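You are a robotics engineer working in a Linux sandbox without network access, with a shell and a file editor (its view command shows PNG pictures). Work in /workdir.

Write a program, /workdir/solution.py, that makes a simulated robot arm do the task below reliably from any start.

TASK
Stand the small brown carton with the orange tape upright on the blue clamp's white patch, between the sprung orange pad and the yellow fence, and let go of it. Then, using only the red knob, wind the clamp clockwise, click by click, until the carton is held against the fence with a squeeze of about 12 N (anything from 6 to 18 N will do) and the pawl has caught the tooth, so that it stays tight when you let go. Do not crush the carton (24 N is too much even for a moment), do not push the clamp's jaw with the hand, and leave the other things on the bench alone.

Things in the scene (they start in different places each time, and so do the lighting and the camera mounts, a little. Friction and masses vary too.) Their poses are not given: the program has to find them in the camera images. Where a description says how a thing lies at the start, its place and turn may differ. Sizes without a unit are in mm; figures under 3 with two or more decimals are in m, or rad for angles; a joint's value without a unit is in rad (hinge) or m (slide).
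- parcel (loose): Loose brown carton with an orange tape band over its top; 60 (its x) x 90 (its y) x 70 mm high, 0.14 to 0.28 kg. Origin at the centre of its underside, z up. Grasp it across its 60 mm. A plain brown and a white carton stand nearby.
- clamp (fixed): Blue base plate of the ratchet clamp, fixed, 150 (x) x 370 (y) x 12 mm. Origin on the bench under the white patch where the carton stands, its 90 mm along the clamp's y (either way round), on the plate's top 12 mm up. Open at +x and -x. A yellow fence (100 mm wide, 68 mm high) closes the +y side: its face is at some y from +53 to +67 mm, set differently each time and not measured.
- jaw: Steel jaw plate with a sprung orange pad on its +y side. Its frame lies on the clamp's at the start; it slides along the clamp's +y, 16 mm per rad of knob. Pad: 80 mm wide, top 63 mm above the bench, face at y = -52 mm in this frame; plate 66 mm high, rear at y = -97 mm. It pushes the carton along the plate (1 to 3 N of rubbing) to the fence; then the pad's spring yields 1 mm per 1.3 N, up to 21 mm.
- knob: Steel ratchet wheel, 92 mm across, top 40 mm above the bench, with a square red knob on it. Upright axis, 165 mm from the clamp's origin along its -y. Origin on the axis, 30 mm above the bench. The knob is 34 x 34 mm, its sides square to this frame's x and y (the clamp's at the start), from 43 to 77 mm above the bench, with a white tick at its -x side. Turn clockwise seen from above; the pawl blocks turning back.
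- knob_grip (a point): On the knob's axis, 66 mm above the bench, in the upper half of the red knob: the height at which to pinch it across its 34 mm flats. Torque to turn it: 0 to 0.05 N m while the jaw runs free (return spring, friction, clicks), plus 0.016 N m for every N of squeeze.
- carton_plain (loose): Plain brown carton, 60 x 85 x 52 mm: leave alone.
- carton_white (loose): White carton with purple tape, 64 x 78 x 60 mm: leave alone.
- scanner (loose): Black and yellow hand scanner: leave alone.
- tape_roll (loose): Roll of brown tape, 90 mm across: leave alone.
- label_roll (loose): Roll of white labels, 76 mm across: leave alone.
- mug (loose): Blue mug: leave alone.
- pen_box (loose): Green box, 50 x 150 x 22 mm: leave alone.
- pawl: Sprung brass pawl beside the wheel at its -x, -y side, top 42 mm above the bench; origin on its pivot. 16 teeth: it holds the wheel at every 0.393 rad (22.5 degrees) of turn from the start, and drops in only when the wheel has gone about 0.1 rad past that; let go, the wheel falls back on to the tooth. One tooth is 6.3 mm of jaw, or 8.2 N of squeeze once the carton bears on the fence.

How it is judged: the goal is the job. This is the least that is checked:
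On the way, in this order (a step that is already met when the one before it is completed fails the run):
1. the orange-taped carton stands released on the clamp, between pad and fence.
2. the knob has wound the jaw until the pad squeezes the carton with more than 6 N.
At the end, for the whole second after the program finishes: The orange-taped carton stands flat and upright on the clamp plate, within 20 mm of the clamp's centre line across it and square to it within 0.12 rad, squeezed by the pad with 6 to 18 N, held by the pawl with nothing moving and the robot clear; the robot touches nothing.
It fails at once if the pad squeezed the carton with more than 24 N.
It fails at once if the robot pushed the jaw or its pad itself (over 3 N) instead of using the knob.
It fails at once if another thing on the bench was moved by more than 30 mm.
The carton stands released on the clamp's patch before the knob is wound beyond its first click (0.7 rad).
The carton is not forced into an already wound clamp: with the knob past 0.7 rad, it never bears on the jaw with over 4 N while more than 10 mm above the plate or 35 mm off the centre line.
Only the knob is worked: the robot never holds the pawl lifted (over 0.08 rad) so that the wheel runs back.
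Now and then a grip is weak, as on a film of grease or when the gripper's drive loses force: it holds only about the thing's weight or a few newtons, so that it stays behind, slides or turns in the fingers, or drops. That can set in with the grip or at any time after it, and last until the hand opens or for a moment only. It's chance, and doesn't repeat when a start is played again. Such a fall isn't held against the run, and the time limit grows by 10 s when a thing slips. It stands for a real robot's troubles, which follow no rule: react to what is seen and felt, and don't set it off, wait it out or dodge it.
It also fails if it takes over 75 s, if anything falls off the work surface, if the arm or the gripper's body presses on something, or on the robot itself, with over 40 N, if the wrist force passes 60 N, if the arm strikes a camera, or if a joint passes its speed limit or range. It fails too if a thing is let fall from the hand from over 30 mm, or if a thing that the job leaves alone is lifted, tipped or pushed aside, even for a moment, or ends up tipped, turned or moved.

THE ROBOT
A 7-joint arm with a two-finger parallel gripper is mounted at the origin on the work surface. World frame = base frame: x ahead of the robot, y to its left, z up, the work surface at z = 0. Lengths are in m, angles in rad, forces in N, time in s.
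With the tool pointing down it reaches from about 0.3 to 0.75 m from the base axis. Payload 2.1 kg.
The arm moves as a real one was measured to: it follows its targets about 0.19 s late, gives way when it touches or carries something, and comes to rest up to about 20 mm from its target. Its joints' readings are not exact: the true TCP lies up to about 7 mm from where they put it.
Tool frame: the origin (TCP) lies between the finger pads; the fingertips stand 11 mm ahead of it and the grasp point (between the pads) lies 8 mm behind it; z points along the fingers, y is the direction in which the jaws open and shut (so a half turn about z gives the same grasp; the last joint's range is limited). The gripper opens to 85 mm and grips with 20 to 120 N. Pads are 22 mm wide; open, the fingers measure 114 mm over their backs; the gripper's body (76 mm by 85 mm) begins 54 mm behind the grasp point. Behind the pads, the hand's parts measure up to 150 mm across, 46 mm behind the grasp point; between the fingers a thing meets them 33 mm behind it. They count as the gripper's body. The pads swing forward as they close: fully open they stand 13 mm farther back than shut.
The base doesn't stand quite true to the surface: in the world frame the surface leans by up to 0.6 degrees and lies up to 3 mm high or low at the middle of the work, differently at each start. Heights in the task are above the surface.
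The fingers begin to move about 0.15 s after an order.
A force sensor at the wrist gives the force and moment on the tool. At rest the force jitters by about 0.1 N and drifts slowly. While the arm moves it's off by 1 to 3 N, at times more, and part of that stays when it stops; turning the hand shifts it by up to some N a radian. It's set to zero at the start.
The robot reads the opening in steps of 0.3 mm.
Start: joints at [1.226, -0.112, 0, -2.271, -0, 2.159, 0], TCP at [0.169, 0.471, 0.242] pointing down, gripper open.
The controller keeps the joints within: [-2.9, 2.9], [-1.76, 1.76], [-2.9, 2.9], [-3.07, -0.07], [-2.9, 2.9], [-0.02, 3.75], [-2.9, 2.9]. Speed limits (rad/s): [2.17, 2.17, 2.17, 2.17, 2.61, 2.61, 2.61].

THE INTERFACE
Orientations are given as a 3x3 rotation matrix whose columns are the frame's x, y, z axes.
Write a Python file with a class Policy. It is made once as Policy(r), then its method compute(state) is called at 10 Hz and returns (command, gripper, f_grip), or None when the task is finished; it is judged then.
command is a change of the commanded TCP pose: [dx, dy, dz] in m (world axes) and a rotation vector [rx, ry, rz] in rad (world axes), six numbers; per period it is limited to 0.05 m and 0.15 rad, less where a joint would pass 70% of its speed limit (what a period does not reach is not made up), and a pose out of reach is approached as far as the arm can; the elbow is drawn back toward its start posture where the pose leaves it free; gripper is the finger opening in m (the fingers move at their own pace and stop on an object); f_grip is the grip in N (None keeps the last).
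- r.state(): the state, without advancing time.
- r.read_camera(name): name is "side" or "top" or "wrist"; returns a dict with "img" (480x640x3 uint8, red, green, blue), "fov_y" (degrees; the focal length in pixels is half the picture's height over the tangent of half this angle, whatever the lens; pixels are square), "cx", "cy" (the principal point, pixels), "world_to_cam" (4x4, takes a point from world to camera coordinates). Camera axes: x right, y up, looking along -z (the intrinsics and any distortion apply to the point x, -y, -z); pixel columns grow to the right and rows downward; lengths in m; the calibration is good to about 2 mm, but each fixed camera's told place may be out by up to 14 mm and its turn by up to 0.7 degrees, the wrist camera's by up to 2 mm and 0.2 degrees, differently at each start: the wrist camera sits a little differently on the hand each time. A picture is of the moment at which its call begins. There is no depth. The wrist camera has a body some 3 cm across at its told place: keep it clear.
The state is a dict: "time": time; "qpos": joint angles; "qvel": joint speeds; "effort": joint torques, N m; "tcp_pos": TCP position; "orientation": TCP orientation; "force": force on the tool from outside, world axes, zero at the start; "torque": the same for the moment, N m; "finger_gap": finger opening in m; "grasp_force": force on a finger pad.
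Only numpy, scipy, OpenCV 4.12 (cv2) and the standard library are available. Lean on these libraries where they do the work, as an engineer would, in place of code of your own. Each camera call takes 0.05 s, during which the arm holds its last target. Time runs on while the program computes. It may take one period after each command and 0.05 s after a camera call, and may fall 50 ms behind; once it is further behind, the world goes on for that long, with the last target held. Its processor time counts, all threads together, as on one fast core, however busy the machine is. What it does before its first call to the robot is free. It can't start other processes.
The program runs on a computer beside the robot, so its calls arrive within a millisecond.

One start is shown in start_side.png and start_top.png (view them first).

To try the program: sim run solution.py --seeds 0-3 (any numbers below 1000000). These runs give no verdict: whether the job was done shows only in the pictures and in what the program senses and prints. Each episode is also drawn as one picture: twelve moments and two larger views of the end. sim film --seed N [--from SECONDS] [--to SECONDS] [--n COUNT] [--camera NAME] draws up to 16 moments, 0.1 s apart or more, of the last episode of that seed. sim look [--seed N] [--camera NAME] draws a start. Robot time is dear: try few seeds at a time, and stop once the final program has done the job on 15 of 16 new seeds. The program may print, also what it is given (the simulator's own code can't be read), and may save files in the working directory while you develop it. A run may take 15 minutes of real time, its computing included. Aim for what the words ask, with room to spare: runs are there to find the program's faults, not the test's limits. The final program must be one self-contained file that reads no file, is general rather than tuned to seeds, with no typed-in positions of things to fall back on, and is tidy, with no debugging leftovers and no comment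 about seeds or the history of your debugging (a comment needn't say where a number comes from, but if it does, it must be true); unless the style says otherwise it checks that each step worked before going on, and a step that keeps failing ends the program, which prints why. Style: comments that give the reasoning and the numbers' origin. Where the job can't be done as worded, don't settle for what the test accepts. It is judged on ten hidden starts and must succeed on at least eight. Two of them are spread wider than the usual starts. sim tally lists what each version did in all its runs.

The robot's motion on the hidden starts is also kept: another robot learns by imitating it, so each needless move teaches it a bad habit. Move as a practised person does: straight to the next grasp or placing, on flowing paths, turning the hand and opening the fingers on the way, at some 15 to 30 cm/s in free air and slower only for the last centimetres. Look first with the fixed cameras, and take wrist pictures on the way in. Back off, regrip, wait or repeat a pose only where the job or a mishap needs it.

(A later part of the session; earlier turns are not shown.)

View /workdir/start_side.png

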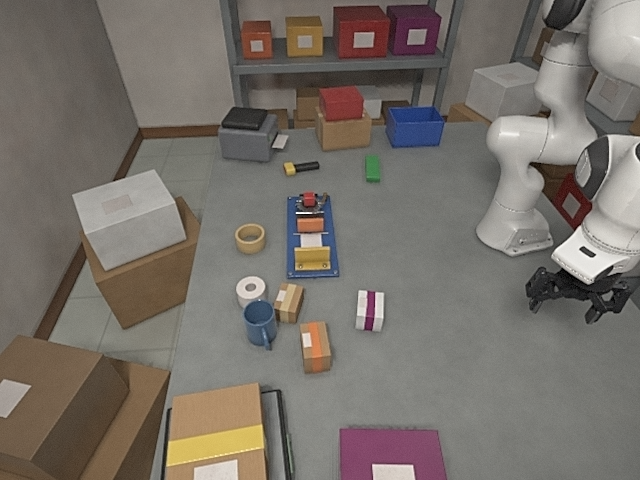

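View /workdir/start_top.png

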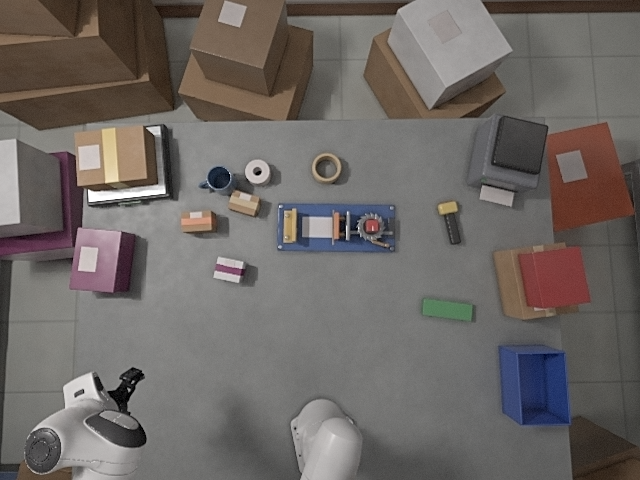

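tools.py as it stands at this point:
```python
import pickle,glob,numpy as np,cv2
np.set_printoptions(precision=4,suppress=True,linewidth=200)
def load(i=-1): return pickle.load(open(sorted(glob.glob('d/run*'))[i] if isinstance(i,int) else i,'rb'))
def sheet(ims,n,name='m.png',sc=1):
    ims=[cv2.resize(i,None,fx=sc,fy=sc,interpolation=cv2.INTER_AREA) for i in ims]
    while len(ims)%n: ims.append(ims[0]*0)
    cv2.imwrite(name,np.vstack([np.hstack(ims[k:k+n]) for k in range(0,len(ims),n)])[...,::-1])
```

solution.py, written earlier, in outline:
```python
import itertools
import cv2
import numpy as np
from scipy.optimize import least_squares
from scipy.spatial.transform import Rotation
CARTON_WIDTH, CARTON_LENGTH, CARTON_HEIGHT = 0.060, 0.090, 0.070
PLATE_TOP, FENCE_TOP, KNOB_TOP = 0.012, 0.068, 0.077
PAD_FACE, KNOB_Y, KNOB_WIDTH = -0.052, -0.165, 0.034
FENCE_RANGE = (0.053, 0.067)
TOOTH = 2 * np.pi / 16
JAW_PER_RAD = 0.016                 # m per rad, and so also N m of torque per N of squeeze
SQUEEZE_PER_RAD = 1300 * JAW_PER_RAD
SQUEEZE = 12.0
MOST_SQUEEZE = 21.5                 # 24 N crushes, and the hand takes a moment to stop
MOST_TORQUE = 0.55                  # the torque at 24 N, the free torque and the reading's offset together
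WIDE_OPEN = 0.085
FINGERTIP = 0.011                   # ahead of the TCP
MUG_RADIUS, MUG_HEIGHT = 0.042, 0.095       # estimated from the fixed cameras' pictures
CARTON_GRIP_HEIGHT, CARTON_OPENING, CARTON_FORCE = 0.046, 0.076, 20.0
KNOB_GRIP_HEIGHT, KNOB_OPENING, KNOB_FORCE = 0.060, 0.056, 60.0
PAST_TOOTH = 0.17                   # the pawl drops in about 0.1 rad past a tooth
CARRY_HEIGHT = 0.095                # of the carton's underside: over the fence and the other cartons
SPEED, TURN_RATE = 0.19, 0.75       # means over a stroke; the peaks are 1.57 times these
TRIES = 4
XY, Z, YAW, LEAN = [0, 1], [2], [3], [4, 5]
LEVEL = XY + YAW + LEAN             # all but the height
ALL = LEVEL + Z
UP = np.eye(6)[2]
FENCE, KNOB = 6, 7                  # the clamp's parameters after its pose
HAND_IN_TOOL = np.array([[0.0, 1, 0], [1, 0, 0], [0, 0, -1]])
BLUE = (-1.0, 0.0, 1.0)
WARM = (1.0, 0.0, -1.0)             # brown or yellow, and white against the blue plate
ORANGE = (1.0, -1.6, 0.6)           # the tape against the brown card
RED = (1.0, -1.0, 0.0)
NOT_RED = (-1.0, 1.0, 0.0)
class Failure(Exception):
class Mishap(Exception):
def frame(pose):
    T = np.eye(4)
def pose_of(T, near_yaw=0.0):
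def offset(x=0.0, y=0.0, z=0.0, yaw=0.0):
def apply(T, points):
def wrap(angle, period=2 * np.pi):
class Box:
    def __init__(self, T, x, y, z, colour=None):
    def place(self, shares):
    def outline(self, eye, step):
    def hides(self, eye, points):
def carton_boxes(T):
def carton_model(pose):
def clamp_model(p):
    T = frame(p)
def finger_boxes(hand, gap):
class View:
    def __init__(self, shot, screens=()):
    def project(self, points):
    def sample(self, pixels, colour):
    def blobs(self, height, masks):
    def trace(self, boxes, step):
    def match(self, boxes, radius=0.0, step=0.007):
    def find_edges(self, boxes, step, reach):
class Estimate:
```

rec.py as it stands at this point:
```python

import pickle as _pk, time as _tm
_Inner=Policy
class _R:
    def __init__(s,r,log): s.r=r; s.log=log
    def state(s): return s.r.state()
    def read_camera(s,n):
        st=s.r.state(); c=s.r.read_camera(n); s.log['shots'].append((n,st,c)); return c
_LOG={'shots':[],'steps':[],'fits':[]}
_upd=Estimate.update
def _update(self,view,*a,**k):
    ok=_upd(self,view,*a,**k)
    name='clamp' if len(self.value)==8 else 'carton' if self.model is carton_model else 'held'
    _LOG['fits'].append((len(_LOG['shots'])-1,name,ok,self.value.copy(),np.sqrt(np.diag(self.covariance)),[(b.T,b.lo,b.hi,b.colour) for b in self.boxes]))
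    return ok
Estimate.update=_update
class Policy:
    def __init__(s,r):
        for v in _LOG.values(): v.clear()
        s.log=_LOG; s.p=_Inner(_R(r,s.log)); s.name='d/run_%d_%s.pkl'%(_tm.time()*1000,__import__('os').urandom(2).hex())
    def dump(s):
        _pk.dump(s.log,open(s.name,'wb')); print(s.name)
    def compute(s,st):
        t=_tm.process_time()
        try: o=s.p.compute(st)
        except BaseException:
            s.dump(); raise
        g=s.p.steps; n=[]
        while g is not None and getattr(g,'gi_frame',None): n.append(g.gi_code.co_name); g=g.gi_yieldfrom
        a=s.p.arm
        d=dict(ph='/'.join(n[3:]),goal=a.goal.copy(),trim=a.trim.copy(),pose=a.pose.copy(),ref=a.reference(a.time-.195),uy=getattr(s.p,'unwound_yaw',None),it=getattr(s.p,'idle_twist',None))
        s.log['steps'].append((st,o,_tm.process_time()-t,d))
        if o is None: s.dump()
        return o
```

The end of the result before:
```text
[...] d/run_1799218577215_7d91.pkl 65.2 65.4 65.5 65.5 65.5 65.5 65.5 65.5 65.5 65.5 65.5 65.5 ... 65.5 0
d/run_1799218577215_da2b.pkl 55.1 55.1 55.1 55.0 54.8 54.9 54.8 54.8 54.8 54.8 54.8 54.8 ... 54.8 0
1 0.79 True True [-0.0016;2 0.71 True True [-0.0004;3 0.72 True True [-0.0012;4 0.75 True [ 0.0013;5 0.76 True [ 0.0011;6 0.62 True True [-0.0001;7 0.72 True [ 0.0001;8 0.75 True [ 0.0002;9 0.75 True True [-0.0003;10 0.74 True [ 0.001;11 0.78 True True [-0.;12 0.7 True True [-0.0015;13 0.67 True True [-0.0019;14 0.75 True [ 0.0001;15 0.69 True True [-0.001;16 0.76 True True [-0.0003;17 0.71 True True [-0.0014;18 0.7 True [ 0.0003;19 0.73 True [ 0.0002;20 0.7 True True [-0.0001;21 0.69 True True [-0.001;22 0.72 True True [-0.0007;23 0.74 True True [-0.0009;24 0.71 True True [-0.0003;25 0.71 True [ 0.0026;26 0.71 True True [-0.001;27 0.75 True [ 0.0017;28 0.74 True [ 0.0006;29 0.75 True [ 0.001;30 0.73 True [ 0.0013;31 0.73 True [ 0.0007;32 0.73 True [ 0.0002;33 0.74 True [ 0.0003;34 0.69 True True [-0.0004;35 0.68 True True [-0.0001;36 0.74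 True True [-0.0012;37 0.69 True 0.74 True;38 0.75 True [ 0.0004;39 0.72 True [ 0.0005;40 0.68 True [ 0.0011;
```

```bash
cd /workdir; sed -i "s/d=dict(ph='\/'.join(n\[3:\])/d=dict(ph='\/'.join(x for x in n if x not in('job','_job2','persist','load_carton','wind_clamp'))/" rec.py
cat >> rec.py <<'E'
_tk=_Inner.turn_knob
def _tk2(self):
    try: yield from _tk(self)
    finally:
        a,q=self.felt_squeeze();f=(a-q/SQUEEZE_PER_RAD)[q>5]
        print('  [dev] tooth',self.tooth,'seen N %.1f'%((self.tooth*TOOTH-self.seen_touch())*20.8),'felt N %.1f'%((self.tooth*TOOTH-np.median(f))*20.8 if len(f) else -1),'peak felt %.1f'%(q.max() if len(q) else -1),'fence %.1f'%(self.clamp.value[6]*1000))
_tk2.__code__=_tk2.__code__.replace(co_name='job')
_Inner.turn_knob=_tk2
E
cat > comp.py <<'E'
from tools import *
from solution import *
import sys
ims=[]
def rect(c,T,z,res=.0002):
    A=T@np.array([[res,0,-.06],[0,-res,.0],[0,0,z],[0,0,1]])
    return cv2.warpPerspective(c['img'],View(c).P@A,(600,550),flags=cv2.INTER_CUBIC|cv2.WARP_INVERSE_MAP)
def edge(p,lo,hi):
    g=p[4:]-p[:-4];k=lo+g[lo:hi].argmax();w=np.maximum(g[k-8:k+9]-g[k]/2,0);return k+2+(w@np.arange(-8,9))/w.sum()
for k in sorted(glob.glob('d/run*'))[-int(sys.argv[1]):]:
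  L=load(k);cl=[(i,v) for i,n,ok,v,sg,b in L['fits'] if n=='clamp' and ok]
  f=cl[-1][1].copy();th=round(f[7]/TOOTH)*TOOTH;f[7]=th
  n,s,c=L['shots'][-1];v=View(c,finger_boxes(Arm(s).frame,s['finger_gap'])+carton_boxes(frame(f)@offset(y=f[6]-.045,z=.012))[:1])
  e=Estimate(clamp_model,f,(.006,.006,.003,.02,.01,.01,1e-5,1e-4));e.update(v,.012)
  im=rect(c,e.frame@offset(y=.016*th),.0645);r=[]
  for cols in (np.r_[112:128],np.r_[472:488]):
    p=im[:,cols].astype(float).mean(1);a=edge(p@[1,-1,0],255,350);b=edge(-(p@[1,.5,-.5]),460,505);r.append((b-a)*.2)
  ca=Estimate(carton_model,pose_of(e.frame@offset(y=f[6]-.045,z=.012)),(.006,.003,.001,.05,.01,.01));ca.update(View(c,v.screens[:4]),.008)
  print(k,'fence %.1f'%(f[6]*1000),'pad-to-jaw',np.round(r,1),'squeeze %.1f'%(1.3*(44.8-np.mean(r))),'carton',pose_of(np.linalg.inv(e.frame)@ca.frame)[[0,2,3]]);ims.append(im)
sheet(ims,4,sc=.7)
E
python3 comp.py 3; cat solution.py after.py rec.py > t.py; sim run t.py --seeds 12-15; python3 comp.py 4
```

View /workdir/m.png

```text
d/run_1799218577215_3a6b.pkl fence 66.8 pad-to-jaw [34.7 34.7] squeeze 13.1 carton [0.    0.012 0.   ]
d/run_1799218577215_7d91.pkl fence 68.4 pad-to-jaw [34.8 34.9] squeeze 12.9 carton [ 0.0002  0.0142 -0.0001]
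d/run_1799218577215_da2b.pkl fence 57.9 pad-to-jaw [30.1 30.2] squeeze 19.1 carton [0.0035 0.0135 0.001 ]
seed 12: stopped at 25.36 s: the program stopped with an error, or used up its computing time (25.36 s, 0.31 s of it while the program computed)
  peaks (forces smoothed over 0.04 s; joint_speed as a share of its limit): {'wrist_N': 18.55, 'joint_speed': 0.55}
  printed:
    Traceback (most recent call last):
      File "/workdir/t.py", line 1004, in compute
        if o is None: s.dump()
                      ~~~~~~^^
      File "/workdir/t.py", line 993, in dump
        _pk.dump(s.log,open(s.name,'wb')); print(s.name)
        ~~~~~~~~^^^^^^^^^^^^^^^^^^^^^^^^^
    OSError: [Errno 27] File too large
    At 8.0 s: the carton does not stand square on the patch
    At 14.1 s: could not see the carton
      [dev] tooth 4 seen N 9.4 felt N 9.0 peak felt 12.2 fence 55.9
    Done: the pawl holds tooth 4, a squeeze of about 9.1 N.
seed 13: ran (19.97 s, 0.28 s of it while the program computed)
  peaks (forces smoothed over 0.04 s; joint_speed as a share of its limit): {'wrist_N': 15.08, 'joint_speed': 0.47}
  printed:
      [dev] tooth 6 seen N 13.1 felt N 10.5 peak felt 13.7 fence 65.6
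    Done: the pawl holds tooth 6, a squeeze of about 11.3 N.
    d/run_1799218950280_e7bf.pkl
seed 14: ran (19.54 s, 0.29 s of it while the program computed)
  peaks (forces smoothed over 0.04 s; joint_speed as a share of its limit): {'wrist_N': 13.91, 'joint_speed': 0.44}
  printed:
      [dev] tooth 5 seen N 11.2 felt N 13.0 peak felt 16.3 fence 60.8
    Done: the pawl holds tooth 5, a squeeze of about 12.5 N.
    d/run_1799218950994_e9f7.pkl
seed 15: ran (23.18 s, 0.33 s of it while the program computed)
  peaks (forces smoothed over 0.04 s; joint_speed as a share of its limit): {'wrist_N': 14.71, 'joint_speed': 0.47}
  printed:
    At 4.2 s: the carton slipped out of the fingers
      [dev] tooth 4 seen N 10.4 felt N 10.1 peak felt 13.5 fence 55.1
    Done: the pawl holds tooth 4, a squeeze of about 10.2 N.
    d/run_1799218950220_838c.pkl
seed 12 drawn, picture: /workdir/pics/film_14_12.png
seed 13 drawn, picture: /workdir/pics/film_14_13.png
seed 14 drawn, picture: /workdir/pics/film_14_14.png
seed 15 drawn, picture: /workdir/pics/film_14_15.png
4 run
d/run_1799218950220_838c.pkl fence 55.1 pad-to-jaw [36.9 36.6] squeeze 10.5 carton [0.    0.012 0.   ]
d/run_1799218950280_e7bf.pkl fence 65.6 pad-to-jaw [35.4 35.6] squeeze 12.1 carton [0.0013 0.014  0.0035]
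Traceback (most recent call last):
  File "/workdir/comp.py", line 11, in <module>
    L=load(k);cl=[(i,v) for i,n,ok,v,sg,b in L['fits'] if n=='clamp' and ok]
  File "/workdir/tools.py", line 3, in load
    def load(i=-1): return pickle.load(open(sorted(glob.glob('d/run*'))[i] if isinstance(i,int) else i,'rb'))
                           ~~~~~~~~~~~^^^^^^^^^^^^^^^^^^^^^^^^^^^^^^^^^^^^^^^^^^^^^^^^^^^^^^^^^^^^^^^^^^^^^^^
_pickle.UnpicklingError: pickle data was truncated
```

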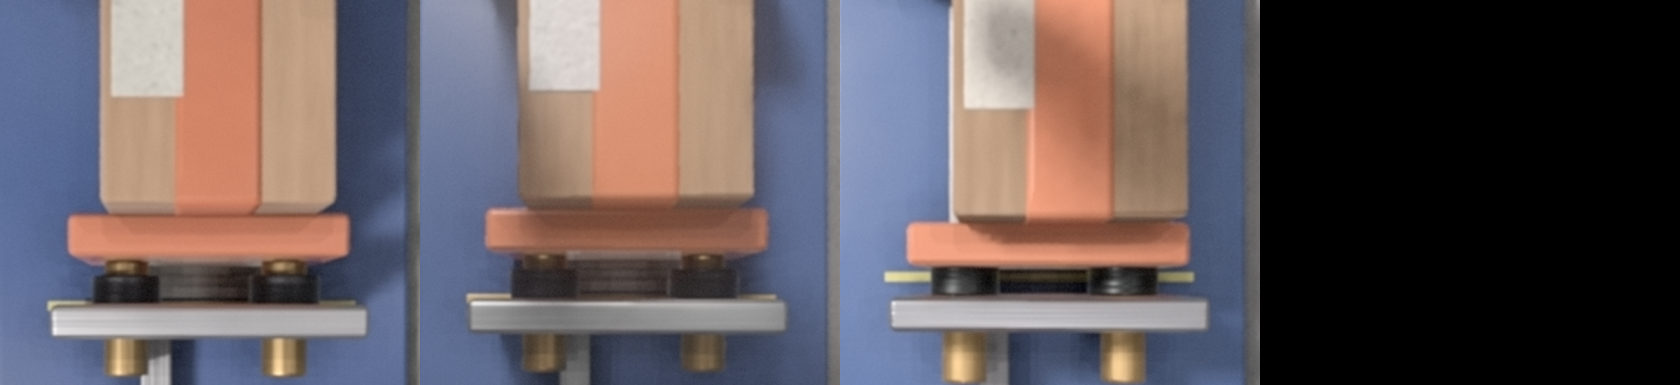

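```bash
cd /workdir; ls -la d | tail -5; mv $(ls -S d/run_17992189* | head -1) trunc.bin; python3 comp.py 3; sim film --seed 12 --from 7 --to 15 --camera wrist; python3 show.py d/run_1799218950220_838c.pkl sp 2.5 8 | cut -c1-170
```

View /workdir/m.png

```text
-rw-r--r-- 1 agent agent 44520328 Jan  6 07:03 run_1799218950280_e7bf.pkl
-rw-r--r-- 1 agent agent 67108864 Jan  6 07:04 run_1799218950401_53aa.pkl
-rw-r--r-- 1 agent agent 47283644 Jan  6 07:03 run_1799218950994_e9f7.pkl
-rw-r--r-- 1 agent agent  2766410 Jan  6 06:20 start_1799216437859.pkl
-rw-r--r-- 1 agent agent  2766410 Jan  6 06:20 start_1799216438646.pkl
d/run_1799218950220_838c.pkl fence 55.1 pad-to-jaw [36.9 36.6] squeeze 10.5 carton [0.    0.012 0.   ]
d/run_1799218950280_e7bf.pkl fence 65.6 pad-to-jaw [35.4 35.6] squeeze 12.1 carton [0.0013 0.014  0.0035]
d/run_1799218950994_e9f7.pkl fence 60.8 pad-to-jaw [35.7 36.3] squeeze 11.4 carton [-0.0026  0.0144 -0.0043]
picture: /workdir/pics/part_0_12.png
 2.51 pick_carton/straddle    444.1  380.0   56.6 -1.005 |e   1.8   2.6   2.9   0.6 |tr    3    3   -0  -26 |F  -0.2   0.2   0.4 Tz -0.010 gap 76.1 gf  0.0  c1
 2.61 pick_carton/straddle    444.8  378.8   50.4 -1.007 |e   2.7   1.3   1.0  -1.9 |tr    2    3    1  -24 |F   0.1  -0.1  -0.1 Tz -0.007 gap 76.1 gf  0.0  c2
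 2.71 pick_carton/straddle    445.0  378.3   47.4 -1.009 |e   3.0   0.7  -1.0  -3.6 |tr    1    3    2  -23 |F   0.4  -0.0  -0.3 Tz -0.002 gap 76.1 gf  0.0  c1
 2.81 pick_carton/straddle    444.9  378.7   46.8 -1.009 |e   2.9   1.1  -1.5  -4.1 |tr   -0    3    2  -22 |F   0.1  -0.1   0.0 Tz -0.009 gap 76.1 gf  0.0  c1
 2.91 pick_carton/straddle    444.6  379.6   46.8 -1.009 |e   2.6   2.0  -1.5  -3.6 |tr   -1    2    3  -21 |F   0.2  -0.4   0.2 Tz -0.018 gap 76.1 gf  0.0  c2
 3.01 pick_carton/straddle    444.1  380.4   46.6 -1.008 |e   2.1   2.8  -1.7  -2.9 |tr   -1    1    3  -20 |F   0.2  -0.1   0.3 Tz -0.009 gap 76.1 gf  0.0  c1
 3.11 pick_carton/grip/wait   443.5  380.7   46.2 -1.008 |e   1.5   3.1  -2.1  -2.6 |tr   -2   -0    4  -19 |F   0.3  -0.3   0.2 Tz -0.009 gap 76.1 gf  0.0  c0
 3.21 pick_carton/grip/wait   443.0  380.6   45.7 -1.008 |e   1.0   3.0  -2.6  -2.8 |tr   -2   -1    5  -19 |F   0.1  -0.1   0.0 Tz -0.005 gap 76.1 gf  0.0  c0
 3.31 pick_carton/grip/wait   442.8  380.2   45.2 -1.008 |e   0.8   2.6  -3.1  -3.5 |tr   -2   -2    6  -17 |F   0.2  -0.3  -0.1 Tz -0.010 gap 70.3 gf  0.0  c0
 3.41 lift_carton             442.8  380.4   45.7 -1.008 |e   0.8   2.7  -2.6  -3.5 |tr   -2   -3    6  -16 |F   0.7   0.2  -0.8 Tz  0.018 gap 59.6 gf 22.8  c0
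 3.51 lift_carton             442.1  379.1   45.5 -1.007 |e   0.1   1.4  -2.8  -2.5 |tr   -2   -3    7  -16 |F   0.3  -0.3  -1.9 Tz -0.009 gap 59.6 gf 22.8  c22
 3.66 lift_carton             442.6  378.5   47.8 -1.006 |e   0.6   0.9  -4.3  -1.1 |tr   -2   -3    7  -16 |F  -0.3  -0.1  -2.4 Tz -0.007 gap 59.6 gf 22.0  c23
 3.81 place_carton            445.3  380.5   59.3 -1.005 |e   3.3   2.9  -9.8   0.3 |tr   -4   -5    8  -16 |F  -0.7  -0.1  -3.1 Tz -0.011 gap 59.6 gf 22.0  c20
 3.96 place_carton            445.0  381.1   82.2 -1.004 |e   3.0   3.5 -12.1   1.3 |tr   -5   -6    8  -17 |F  -0.0  -0.2  -1.7 Tz -0.003 gap 59.0 gf 21.9  c146
 4.11 find_carton_again/let_  443.5  379.5  111.8 -1.002 |e  -4.3  13.5 -25.7 -21.0 |tr   -5   -7    8  -17 |F  -0.7  -0.3   0.1 Tz -0.008 gap 39.9 gf  0.0  c11
 4.26 find_carton_again/let_  443.9  375.7  128.9 -1.003 |e  -3.9   9.7  -8.7 -21.6 |tr   -4   -8    6  -11 |F   0.3   0.2   0.9 Tz -0.004 gap 15.9 gf  0.0  c3
 4.36 find_carton_again/let_  445.5  370.9  139.5 -1.006 |e  -2.3   4.9   2.0 -24.3 |tr   -4   -8    3   -3 |F   0.2  -1.1   1.4 Tz -0.007 gap 13.6 gf  0.0  c1
 4.46 find_carton_again/let_  447.2  366.6  142.9 -1.008 |e  -0.7   0.6   5.3 -27.0 |tr   -5   -7    1    6 |F   0.2  -0.4   1.2 Tz -0.006 gap 28.5 gf  0.0  c1
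 4.56 find_carton_again/let_  447.2  364.0  141.6 -1.008 |e  -0.6  -2.0   4.1 -27.1 |tr   -4   -6    1   14 |F   0.6  -0.5  -0.3 Tz -0.004 gap 43.4 gf  0.0  c2
 4.66 find_carton_again/let_  445.5  363.2  139.7 -1.003 |e  -2.3  -2.8   2.2 -22.2 |tr   -3   -5    1   19 |F   0.5  -0.3  -0.1 Tz -0.005 gap 58.3 gf  0.0  c1
 4.76 find_carton_again       443.9  363.9  138.1 -0.996 |e  -3.9  -2.1   0.6 -14.9 |tr   -1   -5    1   21 |F   0.6   0.1   0.1 Tz -0.002 gap 72.6 gf  0.0  c0
 4.86 pick_carton/close_in    442.7  364.8  136.9 -0.987 |e  -5.2  -1.2  -0.7  -5.8 |tr    1   -4    1   21 |F   0.6   0.3  -0.1 Tz -0.007 gap 76.1 gf  0.0  c26
 5.01 pick_carton/close_in    443.1  364.2  136.7 -0.984 |e  -4.8  -1.8  -0.9  -2.4 |tr    2   -3    1   22 |F   0.4  -0.0   0.4 Tz -0.001 gap 76.1 gf  0.0  c28
 5.16 pick_carton/close_in    443.3  363.8  136.5 -0.984 |e  -4.2  -3.5  -1.0  -0.1 |tr    3   -2    2   21 |F   0.4  -0.5   0.5 Tz -0.009 gap 76.1 gf  0.0  c25
 5.31 pick_carton/close_in    442.1  366.2  134.4 -0.979 |e  -4.2  -6.1   1.2  14.2 |tr    4   -1    1   17 |F   0.3  -0.5   0.9 Tz -0.002 gap 76.1 gf  0.0  c17
 5.46 pick_carton/close_in    440.6  369.6  126.7 -0.973 |e  -4.5  -7.6   4.5  30.2 |tr    6    2    1    4 |F  -0.7  -0.2   0.9 Tz -0.003 gap 76.1 gf  0.0  c29
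 5.61 pick_carton/close_in    441.3  372.0  113.2 -0.972 |e  -3.5  -6.3   5.0  33.5 |tr    7    4    1   -9 |F   0.3  -0.7  -1.3 Tz -0.005 gap 76.1 gf  0.0  c21
 5.76 pick_carton/straddle    443.1  374.0   98.8 -0.981 |e  -1.5  -4.5   3.1  24.2 |tr    7    5    1  -15 |F  -0.1  -0.6  -0.5 Tz  0.002 gap 76.1 gf  0.0  c30
 5.91 pick_carton/straddle    444.6  376.0   89.3 -0.991 |e   0.1  -2.6   0.2  13.4 |tr    7    5    2  -18 |F   0.1  -0.6  -0.7 Tz -0.015 gap 76.1 gf  0.0  c17
 6.06 pick_carton/straddle    445.3  377.8   85.1 -0.998 |e   1.0  -0.9  -0.7   7.0 |tr    7    5    2  -20 |F  -0.0  -0.0   0.3 Tz -0.003 gap 76.1 gf  0.0  c26
 6.21 pick_carton/straddle    445.9  379.6   79.2 -1.001 |e   2.0   0.7   4.2   4.3 |tr    6    5    2  -21 |F   0.1   0.0   1.0 Tz -0.007 gap 76.1 gf  0.0  c29
 6.36 pick_carton/straddle    446.2  380.3   71.9 -1.002 |e   2.5   1.3   6.2   3.6 |tr    5    4    1  -22 |F   0.2   0.3   0.4 Tz -0.008 gap 76.1 gf  0.0  c2
 6.46 pick_carton/straddle    446.1  380.3   63.1 -1.002 |e   2.7   1.3   6.2   3.3 |tr    4    4    1  -23 |F   0.6  -0.8   0.1 Tz -0.006 gap 76.1 gf  0.0  c0
 6.56 pick_carton/straddle    445.7  379.9   54.6 -1.002 |e   2.5   0.8   3.8   3.0 |tr    3    4    1  -24 |F  -0.5   0.5  -0.1 Tz -0.018 gap 76.1 gf  0.0  c0
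 6.66 pick_carton/grip/wait   445.4  379.5   49.0 -1.002 |e   2.4   0.4   0.6   2.5 |tr    3    4    2  -24 |F   0.2  -0.4  -0.2 Tz  0.006 gap 76.1 gf  0.0  c0
 6.76 pick_carton/grip/wait   445.3  379.6   47.2 -1.003 |e   2.4   0.5  -1.2   2.1 |tr    2    4    2  -25 |F  -0.1  -0.2  -0.1 Tz -0.011 gap 76.1 gf  0.0  c0
 6.86 pick_carton/grip/wait   445.6  380.0   47.3 -1.003 |e   2.7   1.0  -1.1   1.8 |tr    1    3    3  -25 |F   0.1  -0.0   0.1 Tz -0.009 gap 70.3 gf  0.0  c2
 6.96 lift_carton             445.6  381.4   47.8 -1.004 |e   2.7   2.4  -0.6   1.2 |tr    0    2    3  -25 |F   0.4   0.2  -0.5 Tz  0.026 gap 59.6 gf 22.8  c2
 7.06 lift_carton             445.4  381.4   47.6 -1.004 |e   2.5   2.4  -0.7   0.8 |tr   -1    1    3  -26 |F  -0.3  -0.3   1.5 Tz  0.004 gap 59.6 gf 23.2  c26
 7.21 lift_carton             445.7  381.5   48.1 -1.005 |e   2.8   2.4  -4.1   0.2 |tr   -2    0    3  -26 |F   0.3  -0.3  -1.2 Tz -0.002 gap 59.6 gf 22.9  c22
 7.36 lift_carton             448.0  383.1   56.0 -1.006 |e   5.1   4.0 -13.6  -0.8 |tr   -5   -2    3  -25 |F   0.8  -0.5  -2.8 Tz -0.016 gap 59.6 gf 22.9  c26
 7.51 place_carton            448.1  383.8   77.3 -1.007 |e   5.2   4.7 -18.0  -1.9 |tr   -6   -4    4  -24 |F   0.8   0.5  -3.0 Tz  0.000 gap 59.6 gf 22.9  c23
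 7.66 place_carton            445.8  383.1  106.0 -1.007 |e   2.9   4.0 -14.6  -2.5 |tr   -7   -5    4  -23 |F  -0.6  -0.4  -1.3 Tz  0.001 gap 59.6 gf 22.9  c24
 7.81 place_carton            443.6  381.4  129.3 -1.009 |e   0.5   2.9  -7.9  -4.8 |tr   -7   -5    4  -22 |F   0.1  -0.5  -0.3 Tz -0.002 gap 59.6 gf 22.9  c21
 7.96 place_carton            444.7  375.7  138.0 -1.015 |e  -2.1   4.5  -2.3 -25.8 |tr   -6   -6    4  -21 |F  -0.3   0.3  -1.4 Tz  0.008 gap 59.6 gf 22.9  c26
```

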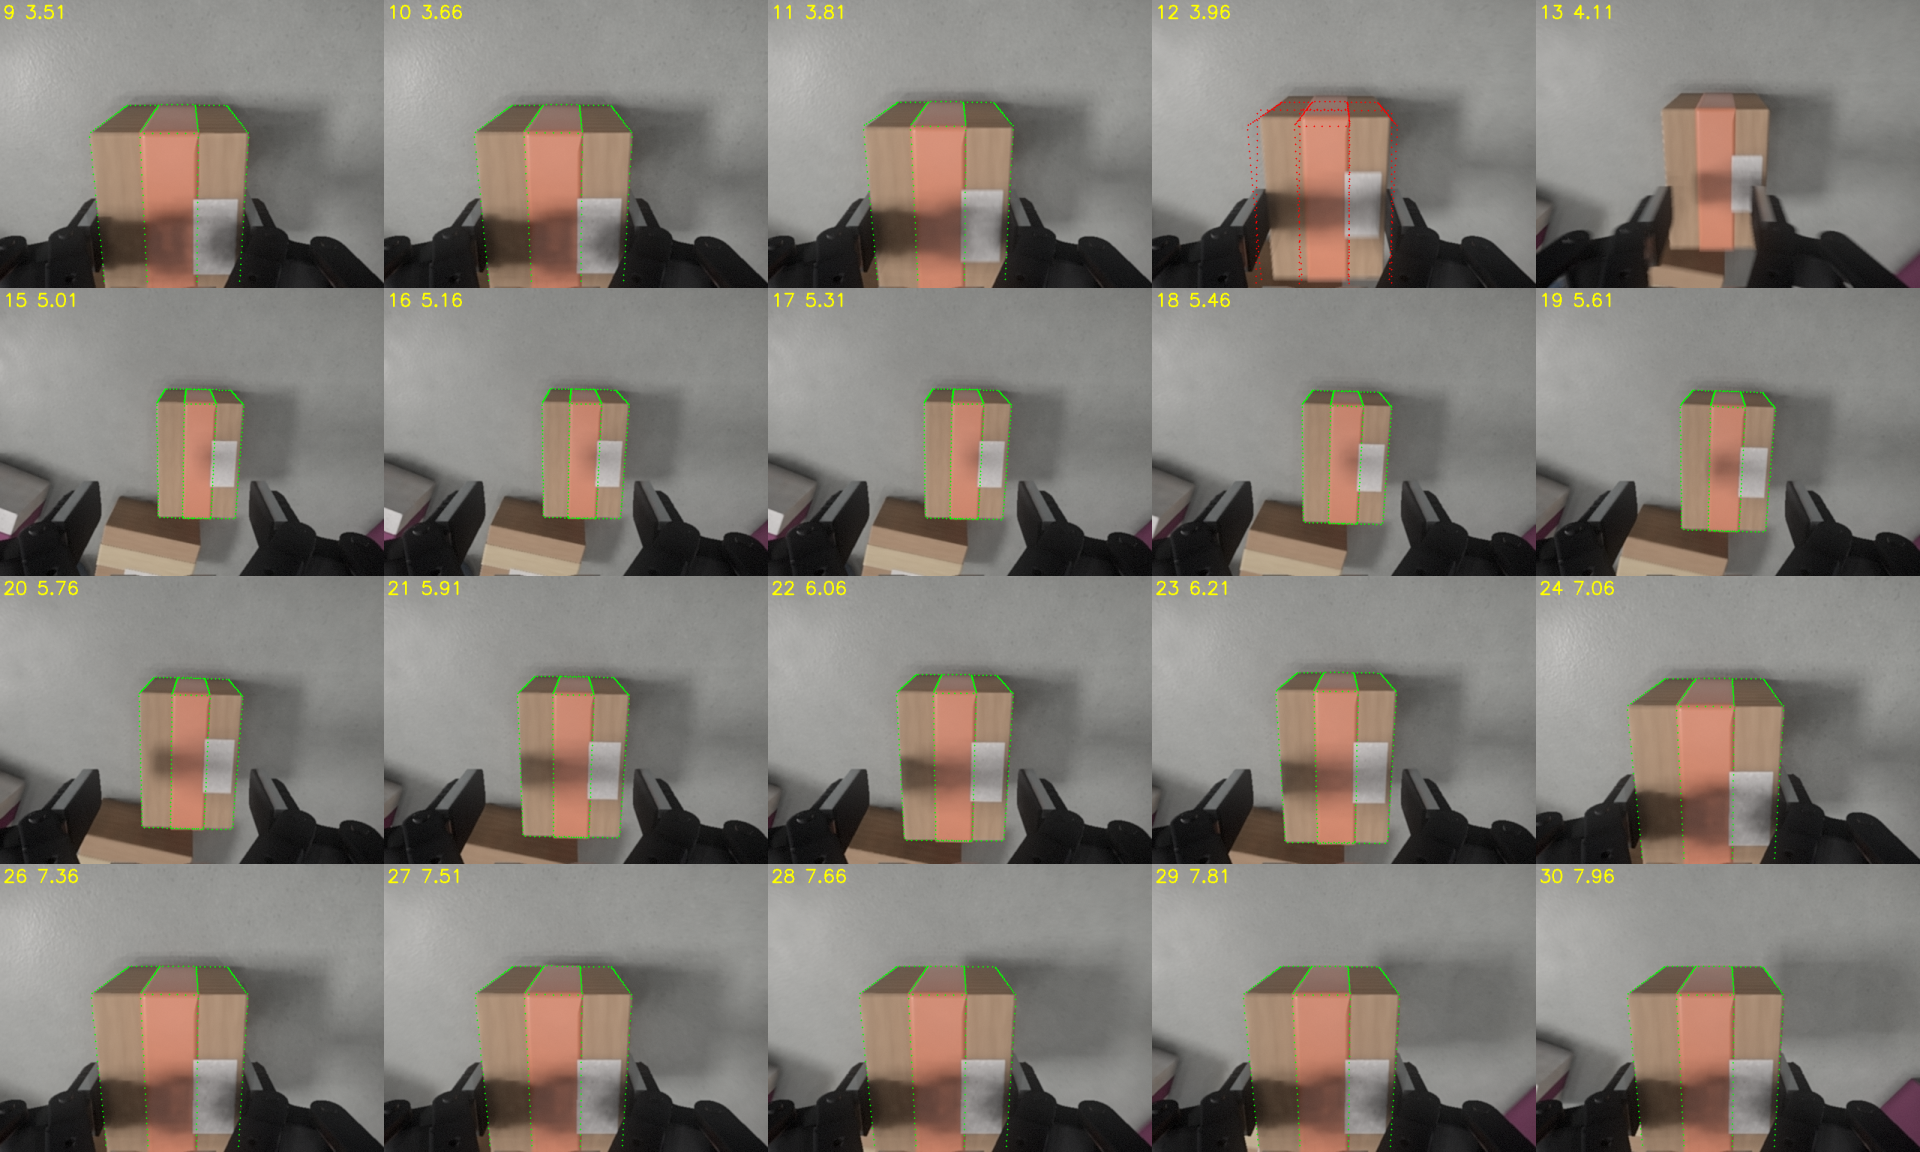

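View /workdir/pics/part_0_12.png

```bash
cd /workdir; wc -l solution.py; cat > salv.py <<'E'
import pickle,io
from tools import *
u=pickle._Unpickler(open('trunc.bin','rb'))
try: u.load()
except Exception as e: print(e)
sh=[x for st in u.metastack+[u.stack] for x in st if isinstance(x,tuple) and len(x)==3 and x[0] in('wrist','top','side')]
print(len(sh),[round(s[1]['time'],1) for s in sh]);pickle.dump(sh,open('s12.pkl','wb'))
E
python3 salv.py
cat > ratio.py <<'E'
from tools import *
from solution import *
# per-edge hit rates for the carton when it stands in the clamp
for k in sorted(glob.glob('d/run*'))[1:]:
    L=load(k);o=[]
    for i,n,ok,val,sg,b in L['fits']:
        if n=='clamp' or i==0: continue
        _,s,c=L['shots'][i];v=View(c,finger_boxes(Arm(s).frame,s['finger_gap']));B=[Box(T,*(np.c_[lo,hi]*1000),col) for T,lo,hi,col in b]
        E,ex=v.find_edges(B,.005,.002);m=sum((abs(((v.project(B[j].place(sh))-px)*nm).sum(1))<2.5).sum() for j,sh,px,nm in E)
        o.append('%s%d'%(n[0] if ok else 'X',100*m/max(ex,1)))
    print(*o)
E
python3 ratio.py
```

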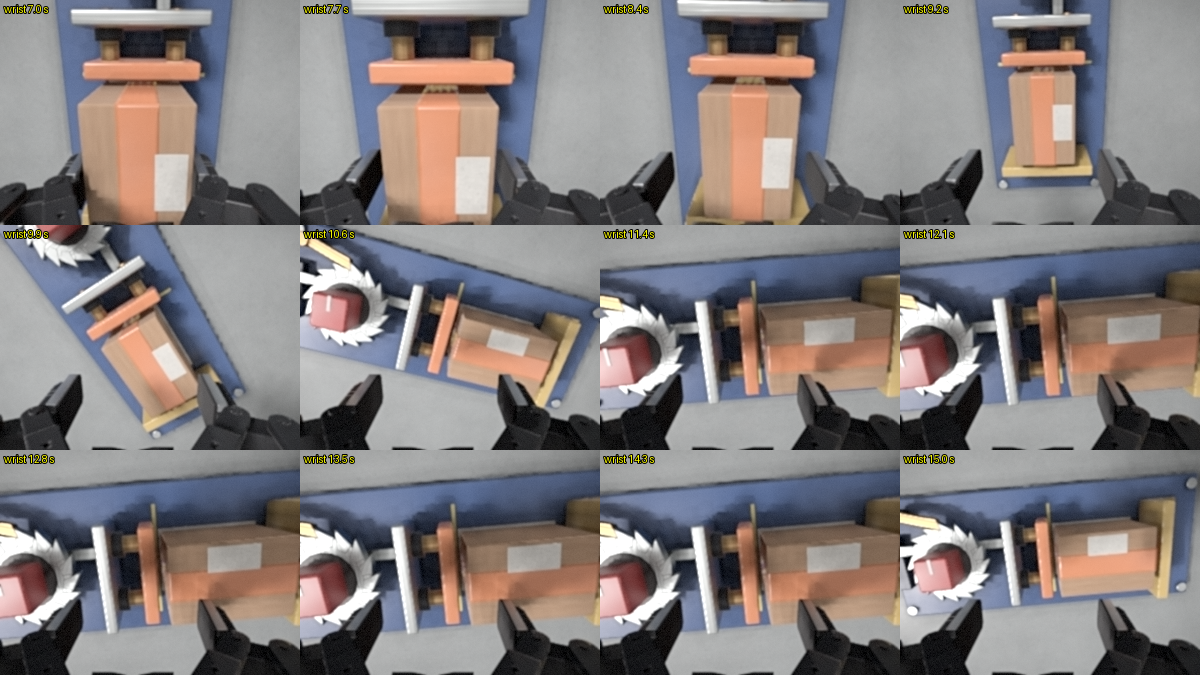

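```text
960 solution.py

72 [0.0, 1.5, 1.6, 1.8, 1.9, 2.1, 2.2, 2.4, 2.5, 2.7, 3.5, 3.7, 3.8, 4.0, 4.1, 4.3, 4.4, 4.6, 4.7, 4.9, 5.0, 5.2, 5.3, 5.5, 5.6, 5.8, 5.9, 6.1, 6.2, 6.3, 6.4, 6.6, 6.7, 6.9, 7.8, 8.0, 8.1, 8.8, 8.9, 9.1, 9.2, 9.6, 9.9, 10.3, 10.4, 10.6, 10.7, 10.9, 11.0, 11.2, 11.3, 11.5, 11.6, 11.8, 11.9, 12.1, 12.2, 12.4, 12.5, 12.7, 12.8, 13.0, 13.1, 13.3, 13.4, 13.6, 13.7, 13.9, 14.0, 14.2, 14.8, 15.1]
c94 c94 c87 c89 c90 c90 c90 c90 c90 h85 h86 h86 h86 h86 h86 h86 h86 h86 h85 h76 h74 h63 h60 h56 h70 h72 h81 h82 h84 h81 h83 h86 h85 c57
c92 c90 c92 c94 c89 c91 c92 c89 c86 c86 c88 h87 h87 h88 h86 h86 h86 h86 h81 h74 h72 h76 h86 h87 h86 h86 h86 h87 h87 h87 h87 h87 c65
c93 c94 c81 c86 c90 c90 c90 c90 c90 h85 h85 h85 h85 h84 h85 h85 h84 h84 h83 h83 h83 h83 h83 h83 h77 h68 h67 h74 h75 h81 h84 h84 h79 h79 h80 h81 h78 h77 c62
c92 c81 c81 c87 c90 c92 c91 c91 c88 h86 h86 h86 h86 h85 h85 h85 h78 h78 h84 h86 h71 h86 h86 h86 h86 h86 h86 h86 h86 c54
c92 c93 c92 c78 c77 c86 c86 c83 c84 c83 h86 h86 h86 h86 h81 h84 h83 h81 h80 h81 h71 h64 h74 h63 h79 h81 h82 h84 h86 h86 h86 h81 h80 h78 h76 c59
c91 c89 c91 c92 c80 c92 c91 c88 c88 c88 c88 h86 h86 h86 h86 h86 h86 h86 h86 h76 h79 h81 h82 h86 h86 h86 h86 h86 h86 h86 h86 h85 c62
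c89 c91 c87 c81 c84 c90 c89 c87 h85 h85 h84 X41 X16 c90 c90 c90 c91 c90 c90 c90 c90 c90 c88 h81 h82 h84 h85 h86 h84 h85 h81 h78 h85 h85 h86 h85 h86 h79 h83 h83 h85 h86 h86 h74 h86 h86 h86 h86 h86 h86 h86 c65
c92 c94 c93 c82 c88 c91 c88 c88 c87 c86 c88 h86 h87 h87 h86 h85 h81 h78 h77 h78 h81 h77 h70 h79 h86 h87 h86 h86 h86 h86 h86 h84 h86 h85 c61
c87 c91 c91 c87 c90 c90 c90 c89 c90 h86 h87 h85 h87 h86 h84 h85 h83 h83 h83 h84 h86 h86 h86 h85 h85 h72 h68 h77 h82 h86 h86 h85 h86 h86 h87 h86 h85 c55
```

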